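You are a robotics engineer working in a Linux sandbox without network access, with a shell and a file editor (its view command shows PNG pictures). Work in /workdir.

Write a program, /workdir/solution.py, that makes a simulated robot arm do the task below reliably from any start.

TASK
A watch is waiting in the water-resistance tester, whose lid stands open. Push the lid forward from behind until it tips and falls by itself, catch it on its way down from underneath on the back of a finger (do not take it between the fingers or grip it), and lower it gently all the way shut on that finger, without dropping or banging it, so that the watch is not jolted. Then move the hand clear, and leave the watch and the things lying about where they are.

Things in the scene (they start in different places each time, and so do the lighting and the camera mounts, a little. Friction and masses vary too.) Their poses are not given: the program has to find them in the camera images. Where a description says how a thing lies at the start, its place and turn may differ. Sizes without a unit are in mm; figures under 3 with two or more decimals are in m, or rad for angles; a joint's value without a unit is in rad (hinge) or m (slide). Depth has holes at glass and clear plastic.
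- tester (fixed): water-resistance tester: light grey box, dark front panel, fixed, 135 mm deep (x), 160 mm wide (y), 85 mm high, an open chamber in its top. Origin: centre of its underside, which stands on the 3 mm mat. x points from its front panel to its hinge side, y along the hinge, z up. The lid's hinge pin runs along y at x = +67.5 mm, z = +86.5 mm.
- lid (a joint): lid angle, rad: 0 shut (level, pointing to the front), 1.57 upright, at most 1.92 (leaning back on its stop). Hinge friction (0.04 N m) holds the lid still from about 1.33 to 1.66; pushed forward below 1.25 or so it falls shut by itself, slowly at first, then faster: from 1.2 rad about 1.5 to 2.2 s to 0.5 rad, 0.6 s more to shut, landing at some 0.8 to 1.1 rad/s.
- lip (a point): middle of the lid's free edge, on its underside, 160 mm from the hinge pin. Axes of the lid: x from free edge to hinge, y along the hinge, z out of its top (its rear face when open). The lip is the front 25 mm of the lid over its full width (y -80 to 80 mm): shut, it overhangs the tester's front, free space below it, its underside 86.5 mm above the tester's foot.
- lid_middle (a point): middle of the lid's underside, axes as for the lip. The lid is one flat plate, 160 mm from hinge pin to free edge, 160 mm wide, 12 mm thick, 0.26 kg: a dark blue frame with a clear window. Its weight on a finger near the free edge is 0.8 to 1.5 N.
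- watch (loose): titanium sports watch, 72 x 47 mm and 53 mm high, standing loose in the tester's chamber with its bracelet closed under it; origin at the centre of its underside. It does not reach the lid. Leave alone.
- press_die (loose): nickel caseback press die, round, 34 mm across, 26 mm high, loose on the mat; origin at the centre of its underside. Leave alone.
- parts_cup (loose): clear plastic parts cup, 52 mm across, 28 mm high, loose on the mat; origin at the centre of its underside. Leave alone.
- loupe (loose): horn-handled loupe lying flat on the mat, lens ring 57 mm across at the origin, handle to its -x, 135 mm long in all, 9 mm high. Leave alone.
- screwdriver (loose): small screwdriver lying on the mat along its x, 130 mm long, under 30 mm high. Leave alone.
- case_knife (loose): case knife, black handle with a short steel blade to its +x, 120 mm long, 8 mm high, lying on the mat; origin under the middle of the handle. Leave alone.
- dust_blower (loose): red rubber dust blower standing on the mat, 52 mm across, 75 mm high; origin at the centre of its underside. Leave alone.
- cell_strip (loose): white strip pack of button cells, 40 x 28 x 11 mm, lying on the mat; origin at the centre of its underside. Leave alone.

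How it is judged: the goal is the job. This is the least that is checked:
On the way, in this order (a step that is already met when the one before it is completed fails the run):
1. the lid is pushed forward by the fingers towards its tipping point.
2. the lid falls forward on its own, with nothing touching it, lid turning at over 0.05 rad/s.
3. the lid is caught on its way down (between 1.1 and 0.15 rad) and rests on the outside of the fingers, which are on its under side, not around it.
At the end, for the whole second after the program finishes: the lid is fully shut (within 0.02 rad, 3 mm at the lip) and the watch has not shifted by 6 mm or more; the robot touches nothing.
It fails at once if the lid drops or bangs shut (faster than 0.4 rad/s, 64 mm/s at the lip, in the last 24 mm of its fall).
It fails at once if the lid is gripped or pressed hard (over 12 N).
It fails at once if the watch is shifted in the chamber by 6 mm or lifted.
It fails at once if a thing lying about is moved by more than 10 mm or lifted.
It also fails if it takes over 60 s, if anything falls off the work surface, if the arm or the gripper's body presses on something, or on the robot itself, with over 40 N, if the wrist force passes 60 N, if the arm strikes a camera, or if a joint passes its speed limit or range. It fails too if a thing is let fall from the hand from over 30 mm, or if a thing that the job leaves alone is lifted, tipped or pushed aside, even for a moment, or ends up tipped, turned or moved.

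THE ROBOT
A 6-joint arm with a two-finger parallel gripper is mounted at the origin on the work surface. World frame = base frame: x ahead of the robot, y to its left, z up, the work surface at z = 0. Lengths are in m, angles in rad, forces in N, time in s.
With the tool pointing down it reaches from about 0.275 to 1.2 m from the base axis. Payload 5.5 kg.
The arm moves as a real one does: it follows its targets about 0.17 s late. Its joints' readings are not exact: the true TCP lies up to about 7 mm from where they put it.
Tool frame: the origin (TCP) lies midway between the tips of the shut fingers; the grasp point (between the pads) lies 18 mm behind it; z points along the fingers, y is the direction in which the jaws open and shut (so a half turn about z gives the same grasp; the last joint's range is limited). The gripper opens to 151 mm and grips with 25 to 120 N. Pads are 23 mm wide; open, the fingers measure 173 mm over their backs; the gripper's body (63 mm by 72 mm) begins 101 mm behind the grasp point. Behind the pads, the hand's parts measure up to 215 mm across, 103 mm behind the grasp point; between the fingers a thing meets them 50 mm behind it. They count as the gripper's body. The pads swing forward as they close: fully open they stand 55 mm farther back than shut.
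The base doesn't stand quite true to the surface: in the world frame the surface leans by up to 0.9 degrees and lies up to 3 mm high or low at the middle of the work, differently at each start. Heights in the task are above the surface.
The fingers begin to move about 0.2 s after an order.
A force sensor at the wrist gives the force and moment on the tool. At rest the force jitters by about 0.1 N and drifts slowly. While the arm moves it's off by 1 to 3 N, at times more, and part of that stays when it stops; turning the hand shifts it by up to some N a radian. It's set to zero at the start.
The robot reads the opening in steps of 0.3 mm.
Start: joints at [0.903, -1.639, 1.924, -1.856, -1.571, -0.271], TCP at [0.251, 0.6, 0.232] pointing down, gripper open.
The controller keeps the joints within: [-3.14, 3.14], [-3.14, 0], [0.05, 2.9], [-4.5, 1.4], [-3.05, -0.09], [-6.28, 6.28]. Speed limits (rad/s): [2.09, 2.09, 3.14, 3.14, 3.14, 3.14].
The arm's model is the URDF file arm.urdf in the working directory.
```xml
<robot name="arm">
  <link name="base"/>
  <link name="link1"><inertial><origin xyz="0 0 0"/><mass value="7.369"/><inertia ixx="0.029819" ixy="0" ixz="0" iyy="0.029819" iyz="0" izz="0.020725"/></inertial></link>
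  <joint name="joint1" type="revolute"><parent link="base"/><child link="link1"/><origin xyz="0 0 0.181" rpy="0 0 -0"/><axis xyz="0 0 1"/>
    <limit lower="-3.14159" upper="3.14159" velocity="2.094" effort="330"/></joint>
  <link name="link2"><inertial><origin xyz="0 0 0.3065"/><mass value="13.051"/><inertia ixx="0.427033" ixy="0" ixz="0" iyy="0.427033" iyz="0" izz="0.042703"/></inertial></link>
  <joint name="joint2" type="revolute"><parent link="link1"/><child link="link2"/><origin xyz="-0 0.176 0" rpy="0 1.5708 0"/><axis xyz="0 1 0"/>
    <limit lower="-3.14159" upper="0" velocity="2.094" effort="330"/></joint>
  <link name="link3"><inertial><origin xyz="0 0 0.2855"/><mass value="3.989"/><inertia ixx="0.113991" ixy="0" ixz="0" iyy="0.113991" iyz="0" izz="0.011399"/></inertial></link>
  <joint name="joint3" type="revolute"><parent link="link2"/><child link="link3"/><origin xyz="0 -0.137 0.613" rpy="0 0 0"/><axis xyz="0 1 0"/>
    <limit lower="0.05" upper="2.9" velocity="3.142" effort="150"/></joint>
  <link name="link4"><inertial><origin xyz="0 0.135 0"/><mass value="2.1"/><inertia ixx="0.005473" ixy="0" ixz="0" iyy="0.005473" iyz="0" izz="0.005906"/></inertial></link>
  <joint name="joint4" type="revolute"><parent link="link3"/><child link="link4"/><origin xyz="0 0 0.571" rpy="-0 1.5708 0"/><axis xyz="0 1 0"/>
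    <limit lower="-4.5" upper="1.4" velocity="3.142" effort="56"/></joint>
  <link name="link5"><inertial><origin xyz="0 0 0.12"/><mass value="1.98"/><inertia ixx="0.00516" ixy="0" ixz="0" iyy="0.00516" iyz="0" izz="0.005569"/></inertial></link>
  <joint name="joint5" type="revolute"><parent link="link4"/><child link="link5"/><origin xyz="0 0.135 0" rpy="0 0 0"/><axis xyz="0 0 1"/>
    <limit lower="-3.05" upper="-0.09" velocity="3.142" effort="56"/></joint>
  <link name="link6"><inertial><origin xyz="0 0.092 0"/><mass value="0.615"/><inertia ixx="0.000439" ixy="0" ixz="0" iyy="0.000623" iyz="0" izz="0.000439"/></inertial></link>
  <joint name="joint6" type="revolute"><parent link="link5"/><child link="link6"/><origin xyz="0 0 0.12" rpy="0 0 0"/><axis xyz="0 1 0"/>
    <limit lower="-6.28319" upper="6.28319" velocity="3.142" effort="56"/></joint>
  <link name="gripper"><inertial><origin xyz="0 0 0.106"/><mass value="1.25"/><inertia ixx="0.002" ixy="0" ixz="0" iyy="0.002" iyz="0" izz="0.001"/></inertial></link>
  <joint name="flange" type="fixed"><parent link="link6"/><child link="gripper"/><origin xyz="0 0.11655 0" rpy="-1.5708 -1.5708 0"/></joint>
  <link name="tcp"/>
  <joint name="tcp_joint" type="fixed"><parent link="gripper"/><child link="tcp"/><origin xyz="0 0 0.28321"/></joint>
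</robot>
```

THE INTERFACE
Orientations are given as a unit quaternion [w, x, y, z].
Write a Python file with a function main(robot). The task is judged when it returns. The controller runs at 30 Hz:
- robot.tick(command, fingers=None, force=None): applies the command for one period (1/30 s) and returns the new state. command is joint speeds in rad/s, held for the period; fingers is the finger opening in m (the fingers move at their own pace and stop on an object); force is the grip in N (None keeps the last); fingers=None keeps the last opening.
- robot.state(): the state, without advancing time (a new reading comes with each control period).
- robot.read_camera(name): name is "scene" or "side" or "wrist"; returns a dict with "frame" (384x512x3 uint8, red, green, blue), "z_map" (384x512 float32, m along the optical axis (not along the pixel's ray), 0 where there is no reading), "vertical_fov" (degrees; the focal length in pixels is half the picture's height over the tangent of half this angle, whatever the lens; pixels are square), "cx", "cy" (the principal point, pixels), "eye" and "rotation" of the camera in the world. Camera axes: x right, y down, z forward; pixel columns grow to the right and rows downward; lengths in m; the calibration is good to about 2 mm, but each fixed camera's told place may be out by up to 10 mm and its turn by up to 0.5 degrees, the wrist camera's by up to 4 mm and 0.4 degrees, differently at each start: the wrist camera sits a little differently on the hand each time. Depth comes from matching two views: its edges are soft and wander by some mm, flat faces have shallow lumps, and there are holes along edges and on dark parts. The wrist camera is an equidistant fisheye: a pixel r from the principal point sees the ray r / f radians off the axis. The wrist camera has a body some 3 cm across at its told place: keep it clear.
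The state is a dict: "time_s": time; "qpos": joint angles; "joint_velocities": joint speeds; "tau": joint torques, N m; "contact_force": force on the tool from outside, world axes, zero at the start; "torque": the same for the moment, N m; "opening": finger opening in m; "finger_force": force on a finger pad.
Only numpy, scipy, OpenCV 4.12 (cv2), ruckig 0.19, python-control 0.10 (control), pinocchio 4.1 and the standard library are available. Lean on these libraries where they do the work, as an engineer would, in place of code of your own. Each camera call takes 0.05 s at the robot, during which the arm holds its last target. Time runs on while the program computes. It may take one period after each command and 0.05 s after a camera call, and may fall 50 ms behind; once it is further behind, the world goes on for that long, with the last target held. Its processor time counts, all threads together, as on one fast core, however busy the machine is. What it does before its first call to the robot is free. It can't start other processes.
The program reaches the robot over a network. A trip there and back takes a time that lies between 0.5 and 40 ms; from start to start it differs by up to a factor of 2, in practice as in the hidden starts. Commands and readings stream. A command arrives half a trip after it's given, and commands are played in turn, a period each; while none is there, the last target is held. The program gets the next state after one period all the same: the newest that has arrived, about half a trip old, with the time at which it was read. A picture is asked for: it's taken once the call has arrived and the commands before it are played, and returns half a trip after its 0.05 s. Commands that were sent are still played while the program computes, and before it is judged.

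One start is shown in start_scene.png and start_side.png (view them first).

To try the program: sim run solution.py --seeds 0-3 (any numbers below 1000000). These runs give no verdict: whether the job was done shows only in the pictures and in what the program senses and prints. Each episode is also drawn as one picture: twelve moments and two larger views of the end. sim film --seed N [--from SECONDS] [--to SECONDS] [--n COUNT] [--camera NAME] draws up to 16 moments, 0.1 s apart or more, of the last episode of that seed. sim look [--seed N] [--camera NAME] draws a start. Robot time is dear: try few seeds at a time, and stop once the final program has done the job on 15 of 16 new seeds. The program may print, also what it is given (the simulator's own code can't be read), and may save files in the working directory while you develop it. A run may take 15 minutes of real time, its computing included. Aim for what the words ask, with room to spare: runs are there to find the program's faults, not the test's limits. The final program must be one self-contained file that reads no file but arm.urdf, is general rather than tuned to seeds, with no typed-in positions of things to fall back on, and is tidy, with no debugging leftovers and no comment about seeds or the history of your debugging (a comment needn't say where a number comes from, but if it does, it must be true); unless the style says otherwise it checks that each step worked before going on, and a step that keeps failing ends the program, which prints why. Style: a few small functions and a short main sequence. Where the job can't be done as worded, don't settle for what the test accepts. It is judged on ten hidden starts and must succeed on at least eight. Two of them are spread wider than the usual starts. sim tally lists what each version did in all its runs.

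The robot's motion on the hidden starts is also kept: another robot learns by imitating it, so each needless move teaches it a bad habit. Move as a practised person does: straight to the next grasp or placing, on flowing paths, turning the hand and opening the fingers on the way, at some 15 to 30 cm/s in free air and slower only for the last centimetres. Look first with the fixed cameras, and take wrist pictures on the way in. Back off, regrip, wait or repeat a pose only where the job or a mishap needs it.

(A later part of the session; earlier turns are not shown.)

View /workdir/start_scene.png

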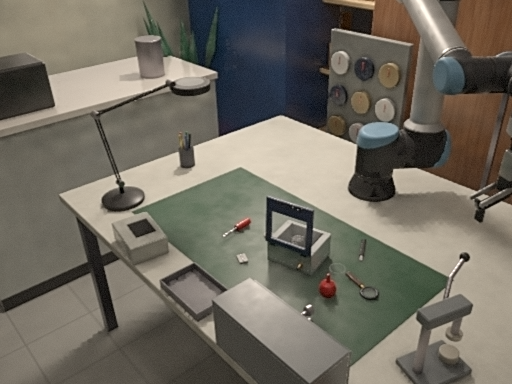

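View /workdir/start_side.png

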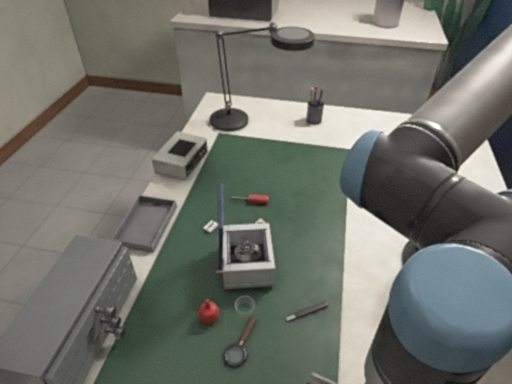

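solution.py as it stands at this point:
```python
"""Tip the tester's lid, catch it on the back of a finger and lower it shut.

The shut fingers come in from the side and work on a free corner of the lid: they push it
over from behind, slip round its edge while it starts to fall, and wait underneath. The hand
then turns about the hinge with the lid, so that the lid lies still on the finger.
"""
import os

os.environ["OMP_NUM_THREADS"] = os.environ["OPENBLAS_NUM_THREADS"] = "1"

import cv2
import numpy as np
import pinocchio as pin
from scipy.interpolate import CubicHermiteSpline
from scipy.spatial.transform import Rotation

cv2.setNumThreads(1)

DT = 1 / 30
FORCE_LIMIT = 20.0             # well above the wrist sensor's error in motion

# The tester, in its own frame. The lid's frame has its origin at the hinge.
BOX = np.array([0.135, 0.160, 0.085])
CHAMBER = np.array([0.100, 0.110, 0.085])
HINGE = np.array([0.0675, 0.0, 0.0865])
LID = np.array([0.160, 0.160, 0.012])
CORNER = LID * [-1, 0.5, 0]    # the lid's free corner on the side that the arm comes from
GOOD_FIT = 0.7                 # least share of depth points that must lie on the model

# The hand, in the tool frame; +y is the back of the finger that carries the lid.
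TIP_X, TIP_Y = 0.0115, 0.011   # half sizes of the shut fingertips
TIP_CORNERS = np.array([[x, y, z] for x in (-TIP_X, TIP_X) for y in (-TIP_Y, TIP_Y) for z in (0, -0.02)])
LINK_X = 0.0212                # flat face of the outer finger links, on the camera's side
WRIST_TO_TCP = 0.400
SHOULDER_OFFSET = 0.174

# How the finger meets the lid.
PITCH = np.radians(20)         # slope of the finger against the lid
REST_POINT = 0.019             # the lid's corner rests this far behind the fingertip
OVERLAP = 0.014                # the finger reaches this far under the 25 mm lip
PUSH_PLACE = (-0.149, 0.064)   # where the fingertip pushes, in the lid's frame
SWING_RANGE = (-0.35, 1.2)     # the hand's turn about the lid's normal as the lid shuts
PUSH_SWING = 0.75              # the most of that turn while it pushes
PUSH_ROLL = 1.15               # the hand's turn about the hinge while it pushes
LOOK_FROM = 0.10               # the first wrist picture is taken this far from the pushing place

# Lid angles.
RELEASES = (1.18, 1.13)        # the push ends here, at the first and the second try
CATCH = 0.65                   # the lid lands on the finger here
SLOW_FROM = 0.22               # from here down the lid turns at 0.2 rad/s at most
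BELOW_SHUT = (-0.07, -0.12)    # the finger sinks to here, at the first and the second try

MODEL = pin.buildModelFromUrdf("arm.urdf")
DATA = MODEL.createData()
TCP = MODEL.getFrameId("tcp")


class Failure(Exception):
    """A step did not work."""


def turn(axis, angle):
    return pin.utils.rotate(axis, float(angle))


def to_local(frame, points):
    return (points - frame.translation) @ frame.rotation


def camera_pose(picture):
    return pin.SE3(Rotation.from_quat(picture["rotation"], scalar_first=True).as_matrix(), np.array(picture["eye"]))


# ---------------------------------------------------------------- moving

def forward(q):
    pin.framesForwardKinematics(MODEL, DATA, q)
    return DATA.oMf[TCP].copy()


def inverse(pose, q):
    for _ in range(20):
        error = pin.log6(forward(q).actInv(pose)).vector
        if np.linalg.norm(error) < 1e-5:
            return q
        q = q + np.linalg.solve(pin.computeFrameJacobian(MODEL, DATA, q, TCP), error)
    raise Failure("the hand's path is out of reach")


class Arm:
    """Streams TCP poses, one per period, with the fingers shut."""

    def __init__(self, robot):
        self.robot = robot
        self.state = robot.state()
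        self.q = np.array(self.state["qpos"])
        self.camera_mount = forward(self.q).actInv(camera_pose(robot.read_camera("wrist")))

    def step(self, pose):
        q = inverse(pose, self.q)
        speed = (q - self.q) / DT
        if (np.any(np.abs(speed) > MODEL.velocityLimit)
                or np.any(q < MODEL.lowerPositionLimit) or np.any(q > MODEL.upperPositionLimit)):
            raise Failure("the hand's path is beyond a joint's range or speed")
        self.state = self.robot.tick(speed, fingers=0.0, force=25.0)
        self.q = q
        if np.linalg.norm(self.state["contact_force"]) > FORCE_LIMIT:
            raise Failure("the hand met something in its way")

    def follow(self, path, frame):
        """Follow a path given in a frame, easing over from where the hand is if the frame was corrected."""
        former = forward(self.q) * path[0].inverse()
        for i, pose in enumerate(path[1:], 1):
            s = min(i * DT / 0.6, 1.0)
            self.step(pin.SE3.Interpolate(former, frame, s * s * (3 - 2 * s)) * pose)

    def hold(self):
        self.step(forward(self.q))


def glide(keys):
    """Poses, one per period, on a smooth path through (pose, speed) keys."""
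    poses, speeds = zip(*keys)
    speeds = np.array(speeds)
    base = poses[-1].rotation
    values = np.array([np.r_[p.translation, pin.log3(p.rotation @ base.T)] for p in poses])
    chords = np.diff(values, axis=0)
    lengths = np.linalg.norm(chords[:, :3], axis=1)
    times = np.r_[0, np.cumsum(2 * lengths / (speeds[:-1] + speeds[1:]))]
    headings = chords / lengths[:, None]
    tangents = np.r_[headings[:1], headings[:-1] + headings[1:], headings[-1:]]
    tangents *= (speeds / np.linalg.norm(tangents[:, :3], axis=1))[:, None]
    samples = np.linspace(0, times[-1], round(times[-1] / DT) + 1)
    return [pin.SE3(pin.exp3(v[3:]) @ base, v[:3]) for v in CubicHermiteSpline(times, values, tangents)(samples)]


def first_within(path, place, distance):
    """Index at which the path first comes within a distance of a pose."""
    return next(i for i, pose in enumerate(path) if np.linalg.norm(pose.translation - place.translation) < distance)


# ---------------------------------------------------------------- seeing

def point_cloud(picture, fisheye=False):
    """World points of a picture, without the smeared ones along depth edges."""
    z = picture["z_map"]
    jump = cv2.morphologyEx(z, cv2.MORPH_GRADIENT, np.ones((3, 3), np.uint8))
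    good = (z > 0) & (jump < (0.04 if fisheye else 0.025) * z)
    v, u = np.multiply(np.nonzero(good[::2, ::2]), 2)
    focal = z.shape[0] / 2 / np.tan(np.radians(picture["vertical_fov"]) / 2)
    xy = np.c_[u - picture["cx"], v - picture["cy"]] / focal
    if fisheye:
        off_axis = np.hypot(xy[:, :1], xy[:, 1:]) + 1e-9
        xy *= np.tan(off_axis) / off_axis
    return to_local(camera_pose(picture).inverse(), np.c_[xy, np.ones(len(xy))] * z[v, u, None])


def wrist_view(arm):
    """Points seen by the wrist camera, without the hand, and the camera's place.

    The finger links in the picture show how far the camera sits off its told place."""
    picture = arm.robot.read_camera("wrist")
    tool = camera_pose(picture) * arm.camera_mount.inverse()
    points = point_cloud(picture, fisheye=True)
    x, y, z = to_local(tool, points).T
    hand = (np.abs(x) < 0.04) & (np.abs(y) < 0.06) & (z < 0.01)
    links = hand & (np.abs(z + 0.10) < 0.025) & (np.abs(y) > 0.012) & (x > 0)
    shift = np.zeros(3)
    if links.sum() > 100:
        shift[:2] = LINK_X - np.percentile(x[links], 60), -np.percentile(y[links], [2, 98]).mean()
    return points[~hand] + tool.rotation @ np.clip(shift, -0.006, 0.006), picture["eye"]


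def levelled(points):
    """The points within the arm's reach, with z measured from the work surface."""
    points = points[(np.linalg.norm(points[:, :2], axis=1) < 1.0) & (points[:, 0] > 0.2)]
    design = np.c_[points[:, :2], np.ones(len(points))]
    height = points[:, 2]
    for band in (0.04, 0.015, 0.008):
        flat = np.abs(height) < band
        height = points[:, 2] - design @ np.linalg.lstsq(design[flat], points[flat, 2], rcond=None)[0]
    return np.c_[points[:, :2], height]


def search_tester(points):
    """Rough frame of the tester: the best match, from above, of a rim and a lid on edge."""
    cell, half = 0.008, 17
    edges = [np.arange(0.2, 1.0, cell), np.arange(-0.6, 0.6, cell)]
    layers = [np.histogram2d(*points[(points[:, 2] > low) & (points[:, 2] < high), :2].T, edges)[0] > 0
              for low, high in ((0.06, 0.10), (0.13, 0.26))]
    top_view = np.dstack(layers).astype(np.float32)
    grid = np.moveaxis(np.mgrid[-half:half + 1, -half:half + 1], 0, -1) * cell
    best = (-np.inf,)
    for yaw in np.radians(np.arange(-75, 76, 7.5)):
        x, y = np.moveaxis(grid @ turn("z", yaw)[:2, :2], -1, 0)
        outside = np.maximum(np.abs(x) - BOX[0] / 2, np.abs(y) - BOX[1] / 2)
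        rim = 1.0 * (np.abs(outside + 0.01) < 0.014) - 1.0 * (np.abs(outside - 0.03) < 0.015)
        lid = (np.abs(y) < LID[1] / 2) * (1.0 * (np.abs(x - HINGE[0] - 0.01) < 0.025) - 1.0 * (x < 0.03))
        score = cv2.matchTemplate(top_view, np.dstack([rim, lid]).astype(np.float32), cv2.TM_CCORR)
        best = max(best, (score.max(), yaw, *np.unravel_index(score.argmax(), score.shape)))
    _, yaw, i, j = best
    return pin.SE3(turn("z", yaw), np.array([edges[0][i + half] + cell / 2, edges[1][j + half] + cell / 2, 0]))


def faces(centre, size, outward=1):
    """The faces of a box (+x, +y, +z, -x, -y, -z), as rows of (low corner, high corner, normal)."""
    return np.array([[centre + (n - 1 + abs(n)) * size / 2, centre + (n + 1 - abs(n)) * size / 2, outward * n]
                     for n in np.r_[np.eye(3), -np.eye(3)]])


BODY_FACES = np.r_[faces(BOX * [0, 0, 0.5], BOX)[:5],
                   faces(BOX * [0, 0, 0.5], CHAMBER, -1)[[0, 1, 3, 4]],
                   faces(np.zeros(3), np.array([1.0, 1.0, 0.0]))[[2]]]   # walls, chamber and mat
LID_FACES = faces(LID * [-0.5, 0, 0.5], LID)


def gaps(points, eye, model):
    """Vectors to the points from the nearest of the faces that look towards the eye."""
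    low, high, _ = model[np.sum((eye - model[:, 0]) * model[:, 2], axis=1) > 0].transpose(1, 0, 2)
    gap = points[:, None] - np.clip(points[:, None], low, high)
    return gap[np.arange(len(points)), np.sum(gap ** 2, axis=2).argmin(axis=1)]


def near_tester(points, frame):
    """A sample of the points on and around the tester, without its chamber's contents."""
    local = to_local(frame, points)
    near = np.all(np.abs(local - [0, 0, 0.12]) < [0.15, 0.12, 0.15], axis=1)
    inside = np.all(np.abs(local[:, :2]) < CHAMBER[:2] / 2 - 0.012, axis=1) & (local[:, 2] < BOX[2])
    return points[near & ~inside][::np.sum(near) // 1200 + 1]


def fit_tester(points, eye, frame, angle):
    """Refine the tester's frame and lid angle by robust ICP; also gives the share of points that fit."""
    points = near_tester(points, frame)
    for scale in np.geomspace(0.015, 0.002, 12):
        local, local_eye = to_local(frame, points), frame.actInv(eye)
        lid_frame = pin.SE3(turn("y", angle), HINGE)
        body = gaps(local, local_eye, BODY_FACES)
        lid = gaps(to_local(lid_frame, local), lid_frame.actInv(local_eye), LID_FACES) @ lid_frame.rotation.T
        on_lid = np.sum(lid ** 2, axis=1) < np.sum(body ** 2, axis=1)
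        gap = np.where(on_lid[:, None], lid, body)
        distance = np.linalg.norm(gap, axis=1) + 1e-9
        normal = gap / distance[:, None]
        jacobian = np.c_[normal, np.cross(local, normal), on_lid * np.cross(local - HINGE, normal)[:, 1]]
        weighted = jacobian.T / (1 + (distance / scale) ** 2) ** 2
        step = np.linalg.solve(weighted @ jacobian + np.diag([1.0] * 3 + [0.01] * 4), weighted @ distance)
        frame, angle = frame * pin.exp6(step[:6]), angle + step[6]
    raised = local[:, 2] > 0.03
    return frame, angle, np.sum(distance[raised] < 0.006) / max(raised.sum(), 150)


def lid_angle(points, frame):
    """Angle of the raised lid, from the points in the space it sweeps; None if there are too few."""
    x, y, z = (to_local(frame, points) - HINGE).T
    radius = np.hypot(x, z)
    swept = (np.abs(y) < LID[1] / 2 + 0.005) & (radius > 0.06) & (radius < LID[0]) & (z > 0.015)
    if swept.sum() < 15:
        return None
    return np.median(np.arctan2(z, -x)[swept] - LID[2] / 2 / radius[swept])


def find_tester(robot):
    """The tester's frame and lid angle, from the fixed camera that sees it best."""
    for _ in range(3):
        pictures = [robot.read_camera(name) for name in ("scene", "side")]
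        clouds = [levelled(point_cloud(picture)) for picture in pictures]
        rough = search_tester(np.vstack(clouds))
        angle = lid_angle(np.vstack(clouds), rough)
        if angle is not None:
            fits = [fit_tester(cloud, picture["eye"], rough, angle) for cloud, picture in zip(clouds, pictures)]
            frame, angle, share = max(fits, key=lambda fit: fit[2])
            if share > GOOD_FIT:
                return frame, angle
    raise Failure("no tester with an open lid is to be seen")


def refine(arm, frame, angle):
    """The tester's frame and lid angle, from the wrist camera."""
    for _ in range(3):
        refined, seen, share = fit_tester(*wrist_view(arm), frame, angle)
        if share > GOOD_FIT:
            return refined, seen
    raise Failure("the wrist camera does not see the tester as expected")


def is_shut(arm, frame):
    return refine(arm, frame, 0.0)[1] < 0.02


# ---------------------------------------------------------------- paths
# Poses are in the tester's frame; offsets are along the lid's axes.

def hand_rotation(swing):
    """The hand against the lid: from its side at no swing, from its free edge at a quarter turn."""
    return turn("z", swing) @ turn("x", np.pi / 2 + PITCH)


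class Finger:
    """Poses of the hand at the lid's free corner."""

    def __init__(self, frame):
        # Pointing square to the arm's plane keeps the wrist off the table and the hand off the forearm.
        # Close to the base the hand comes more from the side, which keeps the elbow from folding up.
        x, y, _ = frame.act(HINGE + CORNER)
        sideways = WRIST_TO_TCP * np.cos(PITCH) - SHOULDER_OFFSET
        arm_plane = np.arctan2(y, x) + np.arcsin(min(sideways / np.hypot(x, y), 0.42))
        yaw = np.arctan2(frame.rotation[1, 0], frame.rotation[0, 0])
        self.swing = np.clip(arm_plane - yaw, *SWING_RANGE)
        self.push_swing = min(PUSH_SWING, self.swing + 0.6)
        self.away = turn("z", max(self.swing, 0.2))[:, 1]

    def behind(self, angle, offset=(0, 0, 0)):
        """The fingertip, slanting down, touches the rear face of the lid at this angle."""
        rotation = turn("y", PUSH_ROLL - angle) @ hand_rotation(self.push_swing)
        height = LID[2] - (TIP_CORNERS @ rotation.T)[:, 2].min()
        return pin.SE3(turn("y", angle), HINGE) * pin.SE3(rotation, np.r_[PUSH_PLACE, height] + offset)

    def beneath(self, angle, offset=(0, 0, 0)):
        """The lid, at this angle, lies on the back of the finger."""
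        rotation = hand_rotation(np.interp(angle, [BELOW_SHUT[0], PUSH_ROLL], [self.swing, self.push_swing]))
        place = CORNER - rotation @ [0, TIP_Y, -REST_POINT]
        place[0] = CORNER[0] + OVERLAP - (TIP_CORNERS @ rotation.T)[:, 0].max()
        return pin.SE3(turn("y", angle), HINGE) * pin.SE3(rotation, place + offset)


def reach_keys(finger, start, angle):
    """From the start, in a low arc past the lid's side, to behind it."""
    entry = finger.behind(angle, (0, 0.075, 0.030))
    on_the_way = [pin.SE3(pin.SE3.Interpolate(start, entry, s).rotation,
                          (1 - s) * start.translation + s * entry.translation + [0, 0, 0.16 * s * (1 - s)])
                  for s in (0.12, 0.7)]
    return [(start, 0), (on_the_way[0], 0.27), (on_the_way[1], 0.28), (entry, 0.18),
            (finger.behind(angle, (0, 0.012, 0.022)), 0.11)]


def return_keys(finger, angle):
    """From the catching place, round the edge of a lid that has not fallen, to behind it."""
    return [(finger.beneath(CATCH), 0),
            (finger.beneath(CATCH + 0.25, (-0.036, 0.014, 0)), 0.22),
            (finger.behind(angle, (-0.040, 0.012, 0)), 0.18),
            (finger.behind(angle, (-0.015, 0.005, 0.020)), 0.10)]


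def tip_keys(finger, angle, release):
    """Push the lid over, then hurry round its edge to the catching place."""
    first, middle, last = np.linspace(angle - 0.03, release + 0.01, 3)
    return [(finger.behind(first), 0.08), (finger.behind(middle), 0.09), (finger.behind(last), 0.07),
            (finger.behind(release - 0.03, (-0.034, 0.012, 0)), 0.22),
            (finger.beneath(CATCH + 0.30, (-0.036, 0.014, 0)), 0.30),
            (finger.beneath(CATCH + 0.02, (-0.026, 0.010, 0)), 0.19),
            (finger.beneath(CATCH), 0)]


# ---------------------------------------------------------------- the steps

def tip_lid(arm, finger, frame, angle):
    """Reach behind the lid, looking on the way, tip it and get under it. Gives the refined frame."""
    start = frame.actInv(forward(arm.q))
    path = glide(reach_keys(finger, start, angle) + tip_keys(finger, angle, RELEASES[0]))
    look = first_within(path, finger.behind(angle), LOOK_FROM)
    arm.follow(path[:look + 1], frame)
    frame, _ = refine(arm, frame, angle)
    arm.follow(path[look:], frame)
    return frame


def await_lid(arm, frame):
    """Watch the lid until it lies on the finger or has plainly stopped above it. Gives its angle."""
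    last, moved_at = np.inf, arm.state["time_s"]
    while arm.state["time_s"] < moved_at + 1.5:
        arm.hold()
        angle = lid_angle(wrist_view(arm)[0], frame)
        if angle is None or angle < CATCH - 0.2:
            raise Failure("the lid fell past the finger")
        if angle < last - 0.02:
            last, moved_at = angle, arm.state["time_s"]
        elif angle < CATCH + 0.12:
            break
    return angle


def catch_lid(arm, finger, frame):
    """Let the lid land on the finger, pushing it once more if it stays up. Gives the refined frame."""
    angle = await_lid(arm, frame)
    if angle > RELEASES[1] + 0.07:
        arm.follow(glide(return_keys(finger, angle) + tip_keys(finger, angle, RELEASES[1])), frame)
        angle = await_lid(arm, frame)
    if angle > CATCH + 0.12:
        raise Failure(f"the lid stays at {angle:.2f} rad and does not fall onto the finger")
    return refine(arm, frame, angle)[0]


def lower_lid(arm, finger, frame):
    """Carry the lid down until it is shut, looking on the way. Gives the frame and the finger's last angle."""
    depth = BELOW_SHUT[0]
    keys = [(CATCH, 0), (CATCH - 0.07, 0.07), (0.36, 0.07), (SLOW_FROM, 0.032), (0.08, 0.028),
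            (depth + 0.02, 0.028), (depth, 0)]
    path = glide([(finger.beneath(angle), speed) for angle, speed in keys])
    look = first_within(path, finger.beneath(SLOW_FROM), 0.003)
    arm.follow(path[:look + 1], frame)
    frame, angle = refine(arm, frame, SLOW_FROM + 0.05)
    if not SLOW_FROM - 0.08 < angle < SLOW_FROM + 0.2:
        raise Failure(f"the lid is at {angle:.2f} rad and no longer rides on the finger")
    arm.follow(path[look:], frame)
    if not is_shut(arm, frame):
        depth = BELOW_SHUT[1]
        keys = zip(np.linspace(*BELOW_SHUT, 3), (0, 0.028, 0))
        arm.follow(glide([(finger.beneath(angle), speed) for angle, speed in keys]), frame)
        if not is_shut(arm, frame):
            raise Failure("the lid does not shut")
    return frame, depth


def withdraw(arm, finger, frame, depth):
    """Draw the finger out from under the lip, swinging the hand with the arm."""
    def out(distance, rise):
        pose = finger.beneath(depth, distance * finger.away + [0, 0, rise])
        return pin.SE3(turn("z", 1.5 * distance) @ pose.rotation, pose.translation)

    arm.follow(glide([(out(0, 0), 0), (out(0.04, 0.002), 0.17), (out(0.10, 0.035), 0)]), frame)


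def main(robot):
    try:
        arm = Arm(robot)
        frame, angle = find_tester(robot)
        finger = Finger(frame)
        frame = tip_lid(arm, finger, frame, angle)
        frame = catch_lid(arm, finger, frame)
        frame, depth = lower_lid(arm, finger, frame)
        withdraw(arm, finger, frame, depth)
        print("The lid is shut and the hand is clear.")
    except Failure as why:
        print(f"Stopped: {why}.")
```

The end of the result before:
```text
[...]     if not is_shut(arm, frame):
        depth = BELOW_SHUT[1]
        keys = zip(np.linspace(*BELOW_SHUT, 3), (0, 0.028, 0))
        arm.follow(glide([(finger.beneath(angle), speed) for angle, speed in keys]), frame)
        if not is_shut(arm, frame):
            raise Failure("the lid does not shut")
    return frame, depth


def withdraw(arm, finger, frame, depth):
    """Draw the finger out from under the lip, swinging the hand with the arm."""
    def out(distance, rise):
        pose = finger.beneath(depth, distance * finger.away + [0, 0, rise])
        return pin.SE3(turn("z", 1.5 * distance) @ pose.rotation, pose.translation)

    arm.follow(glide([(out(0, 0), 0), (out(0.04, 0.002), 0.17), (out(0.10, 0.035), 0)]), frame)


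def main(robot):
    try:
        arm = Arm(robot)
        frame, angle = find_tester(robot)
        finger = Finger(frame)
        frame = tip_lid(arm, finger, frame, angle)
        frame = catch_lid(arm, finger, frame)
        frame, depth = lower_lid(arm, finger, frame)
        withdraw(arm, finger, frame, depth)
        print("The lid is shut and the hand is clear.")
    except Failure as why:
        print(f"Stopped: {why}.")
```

```bash
cd /workdir; python - <<'E'
s=open('solution.py').read()
s=s.replace('''        if angle is None or angle < CATCH - 0.2:
            raise Failure("the lid fell past the finger")
        if angle < last - 0.02:''','''        if angle is None:
            continue
        if angle < last - 0.02:''').replace('''            break
    return angle
''','''            break
    if angle is None or angle < CATCH - 0.2:
        raise Failure("the lid fell past the finger")
    return angle
''').replace("so that the lid lies still on the finger.","so that the corner stays on the fingertip's back.")
open('solution.py','w').write(s)
E
sim run solution.py --seeds 100-115 | grep -v '^  printed'
```

```text
seed 100: ran (11.64 s, 0.16 s of it while the program computed)
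  peaks (forces smoothed over 0.04 s; joint_speed as a share of its limit): {'wrist_N': 3.58, 'joint_speed': 0.37}
    The lid is shut and the hand is clear.
seed 101: ran (11.76 s, 0.06 s of it while the program computed)
  peaks (forces smoothed over 0.04 s; joint_speed as a share of its limit): {'wrist_N': 3.35, 'joint_speed': 0.33}
    The lid is shut and the hand is clear.
seed 102: ran (13.11 s, 0.18 s of it while the program computed)
  peaks (forces smoothed over 0.04 s; joint_speed as a share of its limit): {'wrist_N': 3.37, 'joint_speed': 0.4}
    The lid is shut and the hand is clear.
seed 103: ran (11.42 s, 0.16 s of it while the program computed)
  peaks (forces smoothed over 0.04 s; joint_speed as a share of its limit): {'wrist_N': 3.65, 'joint_speed': 0.42}
    The lid is shut and the hand is clear.
seed 104: ran (11.46 s, 0.12 s of it while the program computed)
  peaks (forces smoothed over 0.04 s; joint_speed as a share of its limit): {'wrist_N': 3.4, 'joint_speed': 0.36}
    The lid is shut and the hand is clear.
seed 105: ran (12.31 s, 0.08 s of it while the program computed)
  peaks (forces smoothed over 0.04 s; joint_speed as a share of its limit): {'wrist_N': 3.46, 'joint_speed': 0.4}
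    The lid is shut and the hand is clear.
seed 106: ran (12.54 s, 0.07 s of it while the program computed)
  peaks (forces smoothed over 0.04 s; joint_speed as a share of its limit): {'wrist_N': 3.29, 'joint_speed': 0.4}
    The lid is shut and the hand is clear.
seed 107: ran (12.72 s, 0.08 s of it while the program computed)
  peaks (forces smoothed over 0.04 s; joint_speed as a share of its limit): {'wrist_N': 3.16, 'joint_speed': 0.44}
    The lid is shut and the hand is clear.
seed 108: ran (11.88 s)
  peaks (forces smoothed over 0.04 s; joint_speed as a share of its limit): {'wrist_N': 3.57, 'joint_speed': 0.39}
    The lid is shut and the hand is clear.
seed 109: ran (12.37 s, 0.09 s of it while the program computed)
  peaks (forces smoothed over 0.04 s; joint_speed as a share of its limit): {'wrist_N': 3.46, 'joint_speed': 0.42}
    The lid is shut and the hand is clear.
seed 110: ran (12.35 s, 0.07 s of it while the program computed)
  peaks (forces smoothed over 0.04 s; joint_speed as a share of its limit): {'wrist_N': 3.43, 'joint_speed': 0.37}
    The lid is shut and the hand is clear.
seed 111: ran (12.61 s, 0.1 s of it while the program computed)
  peaks (forces smoothed over 0.04 s; joint_speed as a share of its limit): {'wrist_N': 3.26, 'joint_speed': 0.39}
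    The lid is shut and the hand is clear.
seed 112: ran (11.76 s, 0.11 s of it while the program computed)
  peaks (forces smoothed over 0.04 s; joint_speed as a share of its limit): {'wrist_N': 3.83, 'joint_speed': 0.39}
    The lid is shut and the hand is clear.
seed 113: ran (11.78 s, 0.07 s of it while the program computed)
  peaks (forces smoothed over 0.04 s; joint_speed as a share of its limit): {'wrist_N': 3.29, 'joint_speed': 0.36}
    The lid is shut and the hand is clear.
seed 114: ran (12.36 s, 0.08 s of it while the program computed)
  peaks (forces smoothed over 0.04 s; joint_speed as a share of its limit): {'wrist_N': 3.12, 'joint_speed': 0.45}
    The lid is shut and the hand is clear.
seed 115: ran (11.41 s, 0.11 s of it while the program computed)
  peaks (forces smoothed over 0.04 s; joint_speed as a share of its limit): {'wrist_N': 3.38, 'joint_speed': 0.37}
    The lid is shut and the hand is clear.
seed 100 drawn, picture: /workdir/pics/film_44_100.png
seed 101 drawn, picture: /workdir/pics/film_44_101.png
seed 102 drawn, picture: /workdir/pics/film_44_102.png
seed 103 drawn, picture: /workdir/pics/film_44_103.png
seed 104 drawn, picture: /workdir/pics/film_44_104.png
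seed 105 drawn, picture: /workdir/pics/film_44_105.png
seed 106 drawn, picture: /workdir/pics/film_44_106.png
seed 107 drawn, picture: /workdir/pics/film_44_107.png
seed 108 drawn, picture: /workdir/pics/film_44_108.png
seed 109 drawn, picture: /workdir/pics/film_44_109.png
seed 110 drawn, picture: /workdir/pics/film_44_110.png
seed 111 drawn, picture: /workdir/pics/film_44_111.png
seed 112 drawn, picture: /workdir/pics/film_44_112.png
seed 113 drawn, picture: /workdir/pics/film_44_113.png
seed 114 drawn, picture: /workdir/pics/film_44_114.png
seed 115 drawn, picture: /workdir/pics/film_44_115.png
16 run
```

```bash
cd /workdir; python - <<'E'
import cv2,numpy as np
T=[]
for s in range(100,116):
    im=cv2.imread(f'pics/film_44_{s}.png')
    T.append(np.hstack([cv2.resize(im[75:185,90:230],(330,260),interpolation=cv2.INTER_CUBIC)[:,40:300],cv2.resize(im[525:635,990:1130],(330,260),interpolation=cv2.INTER_CUBIC)[:,40:300]])[:, :] )
    T[-1]=np.vstack([T[-1],np.hstack([im[720:980,230:490],im[840:1100,780:1040]])])[::1]
cv2.imwrite('dev/a.png',np.vstack([np.hstack(T[i:i+4]) for i in range(0,16,4)]))
E
sim film --seed 112 --from 7.3 --to 9.55 --n 16 --camera wrist; sim tally solution.py | tail -25
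```

View /workdir/dev/a.png

```text
picture: /workdir/pics/part_2_112.png
version 1, dev/grab.py: 8 runs, on seeds 0-7; peak wrist force 0 N, highest fall 0 mm, largest shift of a thing to be left alone 0 mm
version 2, dev/hand.py: 1 runs, on seeds 0; peak wrist force 1 N, highest fall 0 mm, largest shift of a thing to be left alone 0 mm
version 3, dev/run.py: 4 runs, on seeds 0-3; peak wrist force 2 N, highest fall 0 mm, largest shift of a thing to be left alone 0 mm
version 4, dev/run.py: 2 runs, on seeds 0-1; peak wrist force 4 N, highest fall 0 mm, largest shift of a thing to be left alone 0 mm
version 5, dev/retry.py: 1 runs, on seeds 2; peak wrist force 4 N, highest fall 0 mm, largest shift of a thing to be left alone 0 mm
version 6, dev/run.py: 6 runs, on seeds 3-8; peak wrist force 4 N, highest fall 0 mm, largest shift of a thing to be left alone 0 mm
version 7, dev/run.py: 4 runs, on seeds 9-12; peak wrist force 4 N, highest fall 0 mm, largest shift of a thing to be left alone 0 mm
version 8, dev/lo.py: 1 runs, on seeds 10; peak wrist force 2 N, highest fall 0 mm, largest shift of a thing to be left alone 0 mm
version 9, dev/hi.py: 1 runs, on seeds 5; peak wrist force 4 N, highest fall 0 mm, largest shift of a thing to be left alone 0 mm
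version 10, solution.py as it stands: 16 runs, on seeds 100-115; peak wrist force 4 N, highest fall 0 mm, largest shift of a thing to be left alone 0 mm
```

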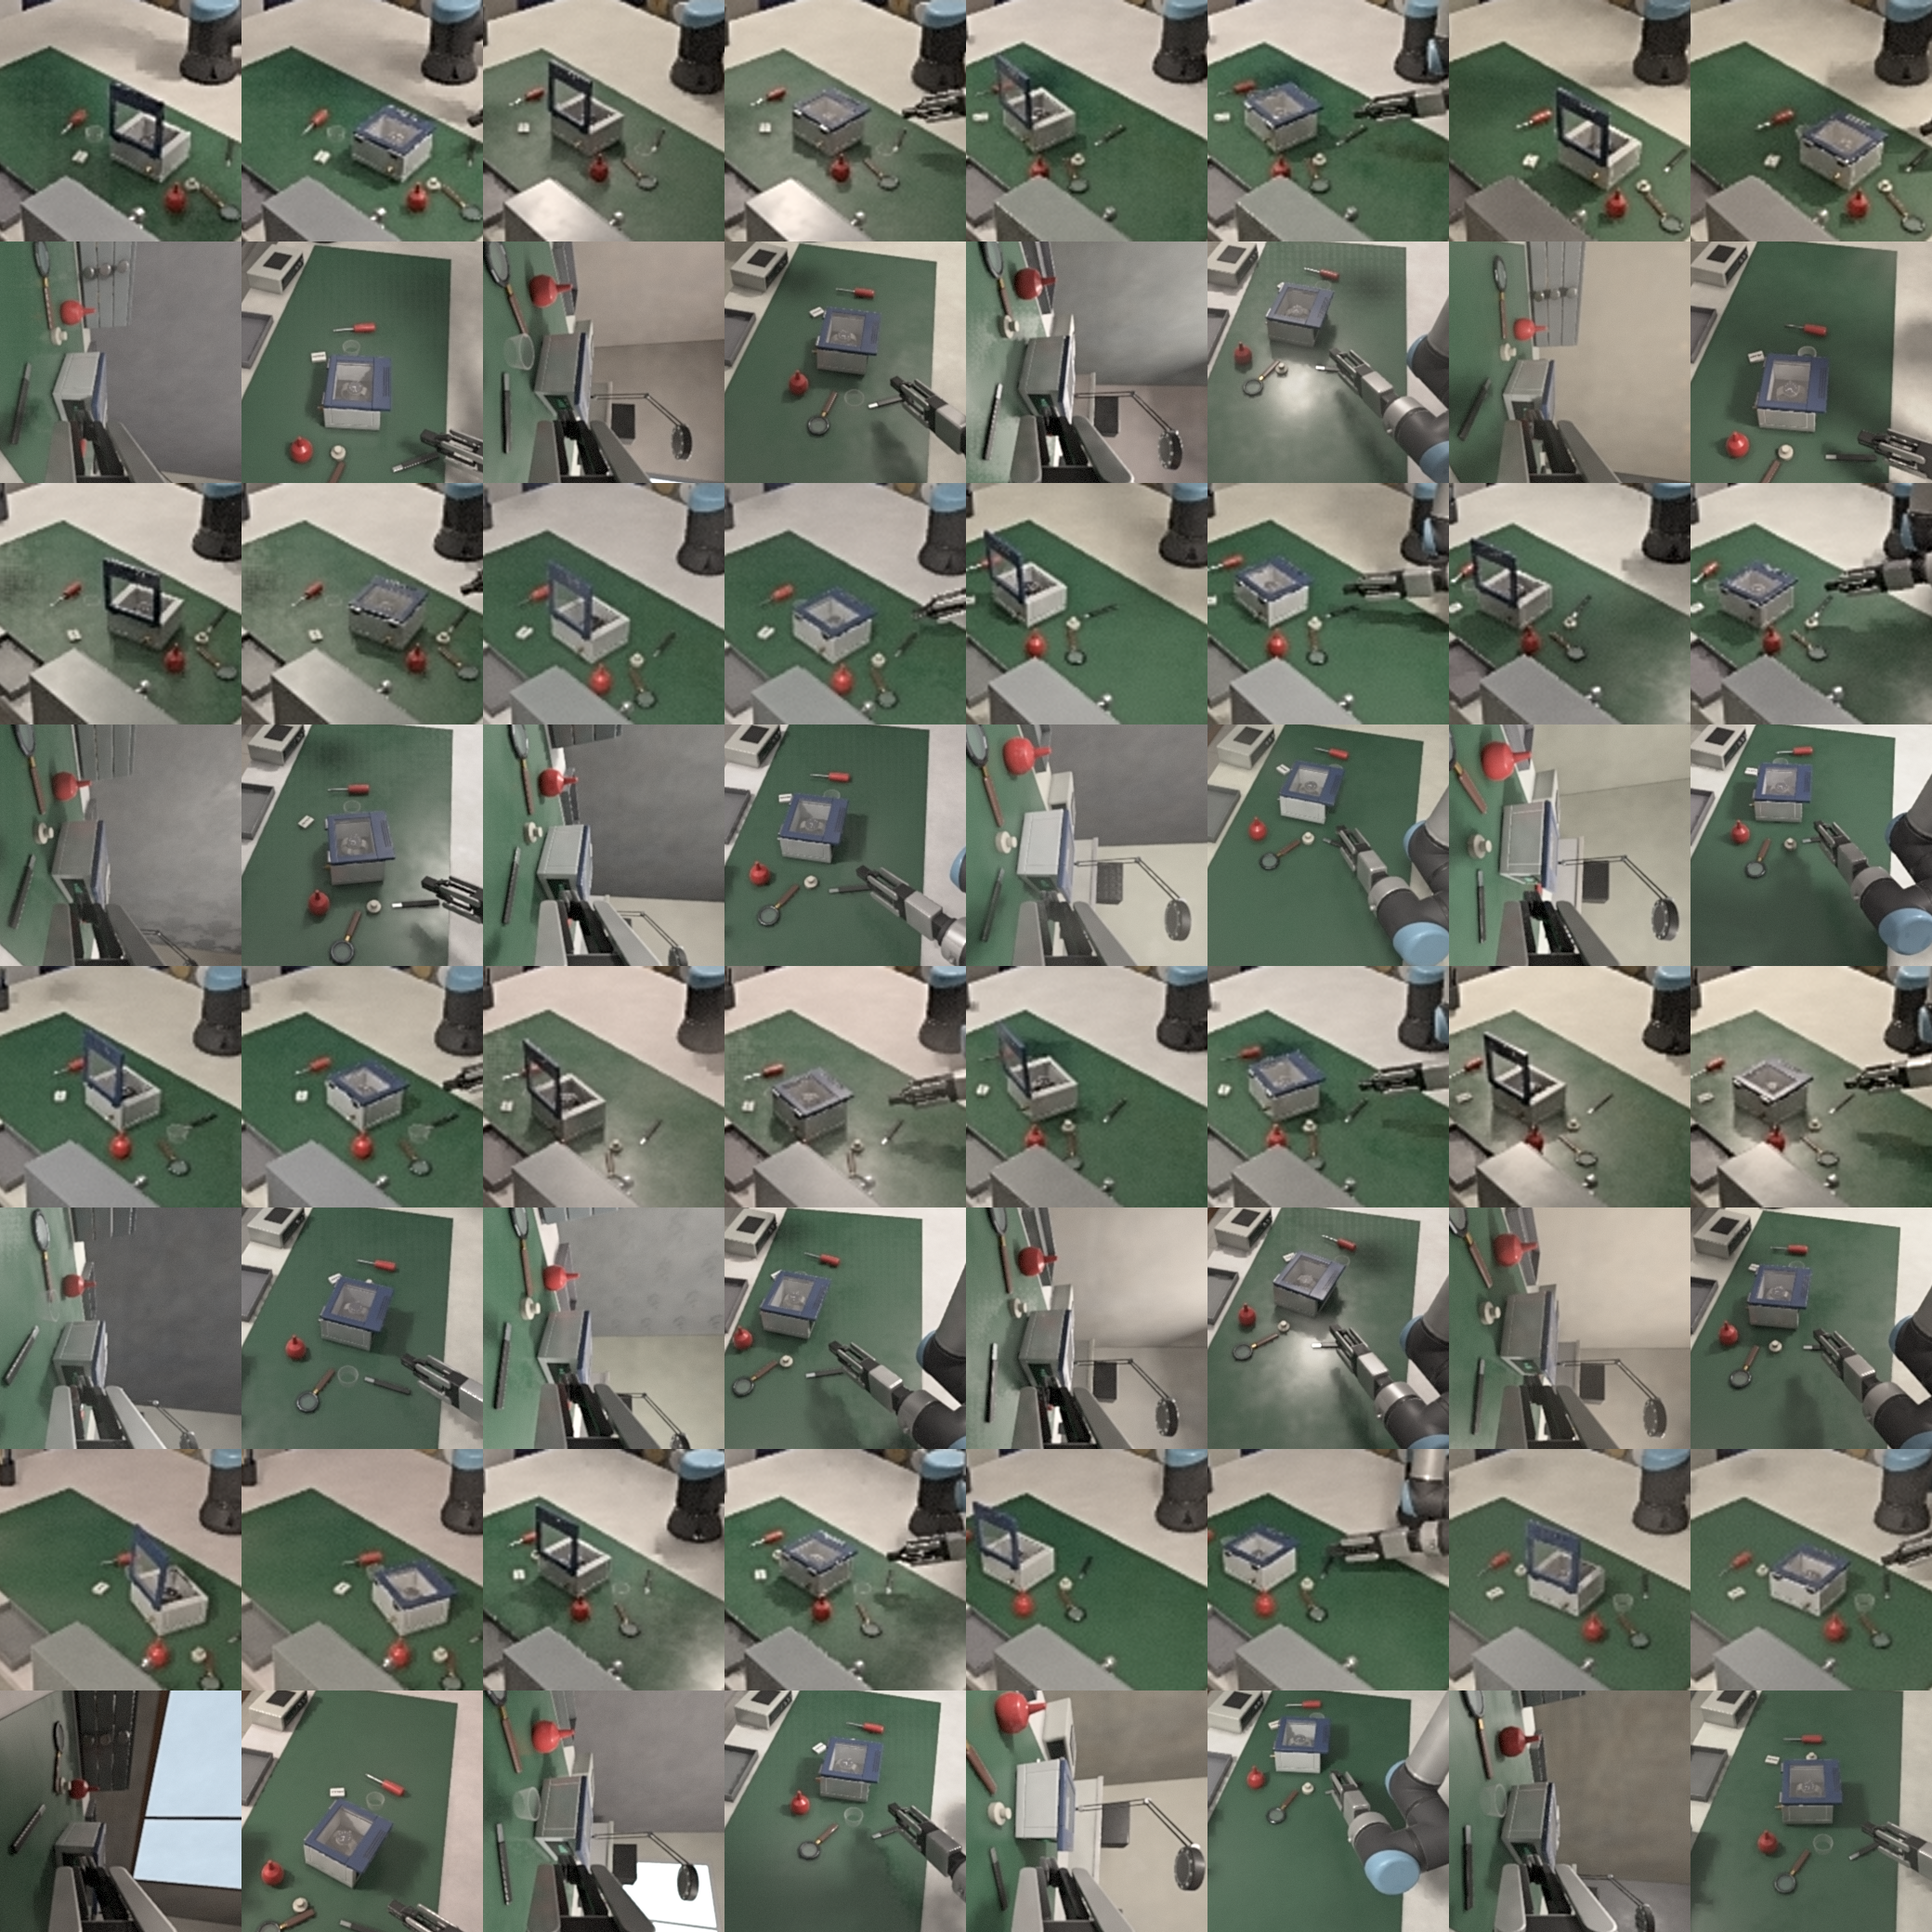

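View /workdir/pics/part_2_112.png

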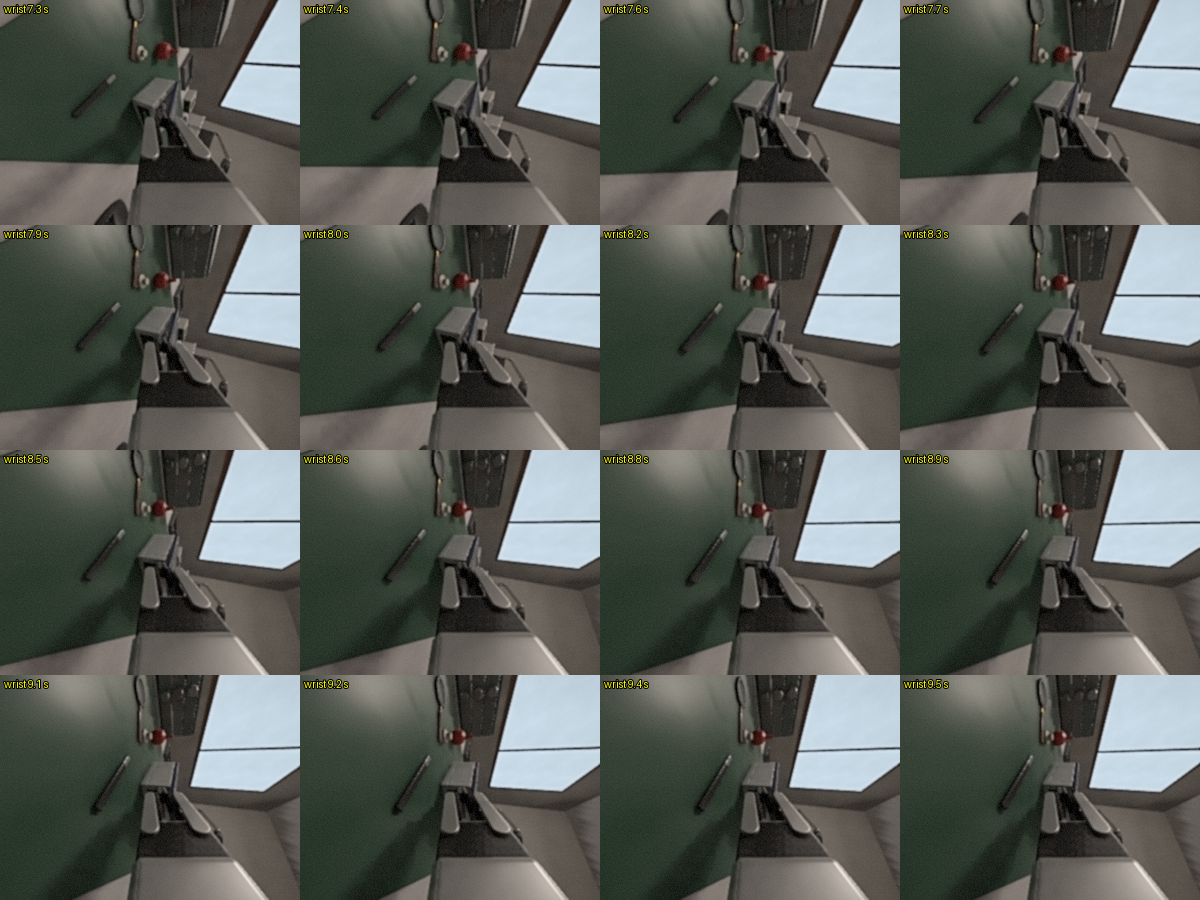

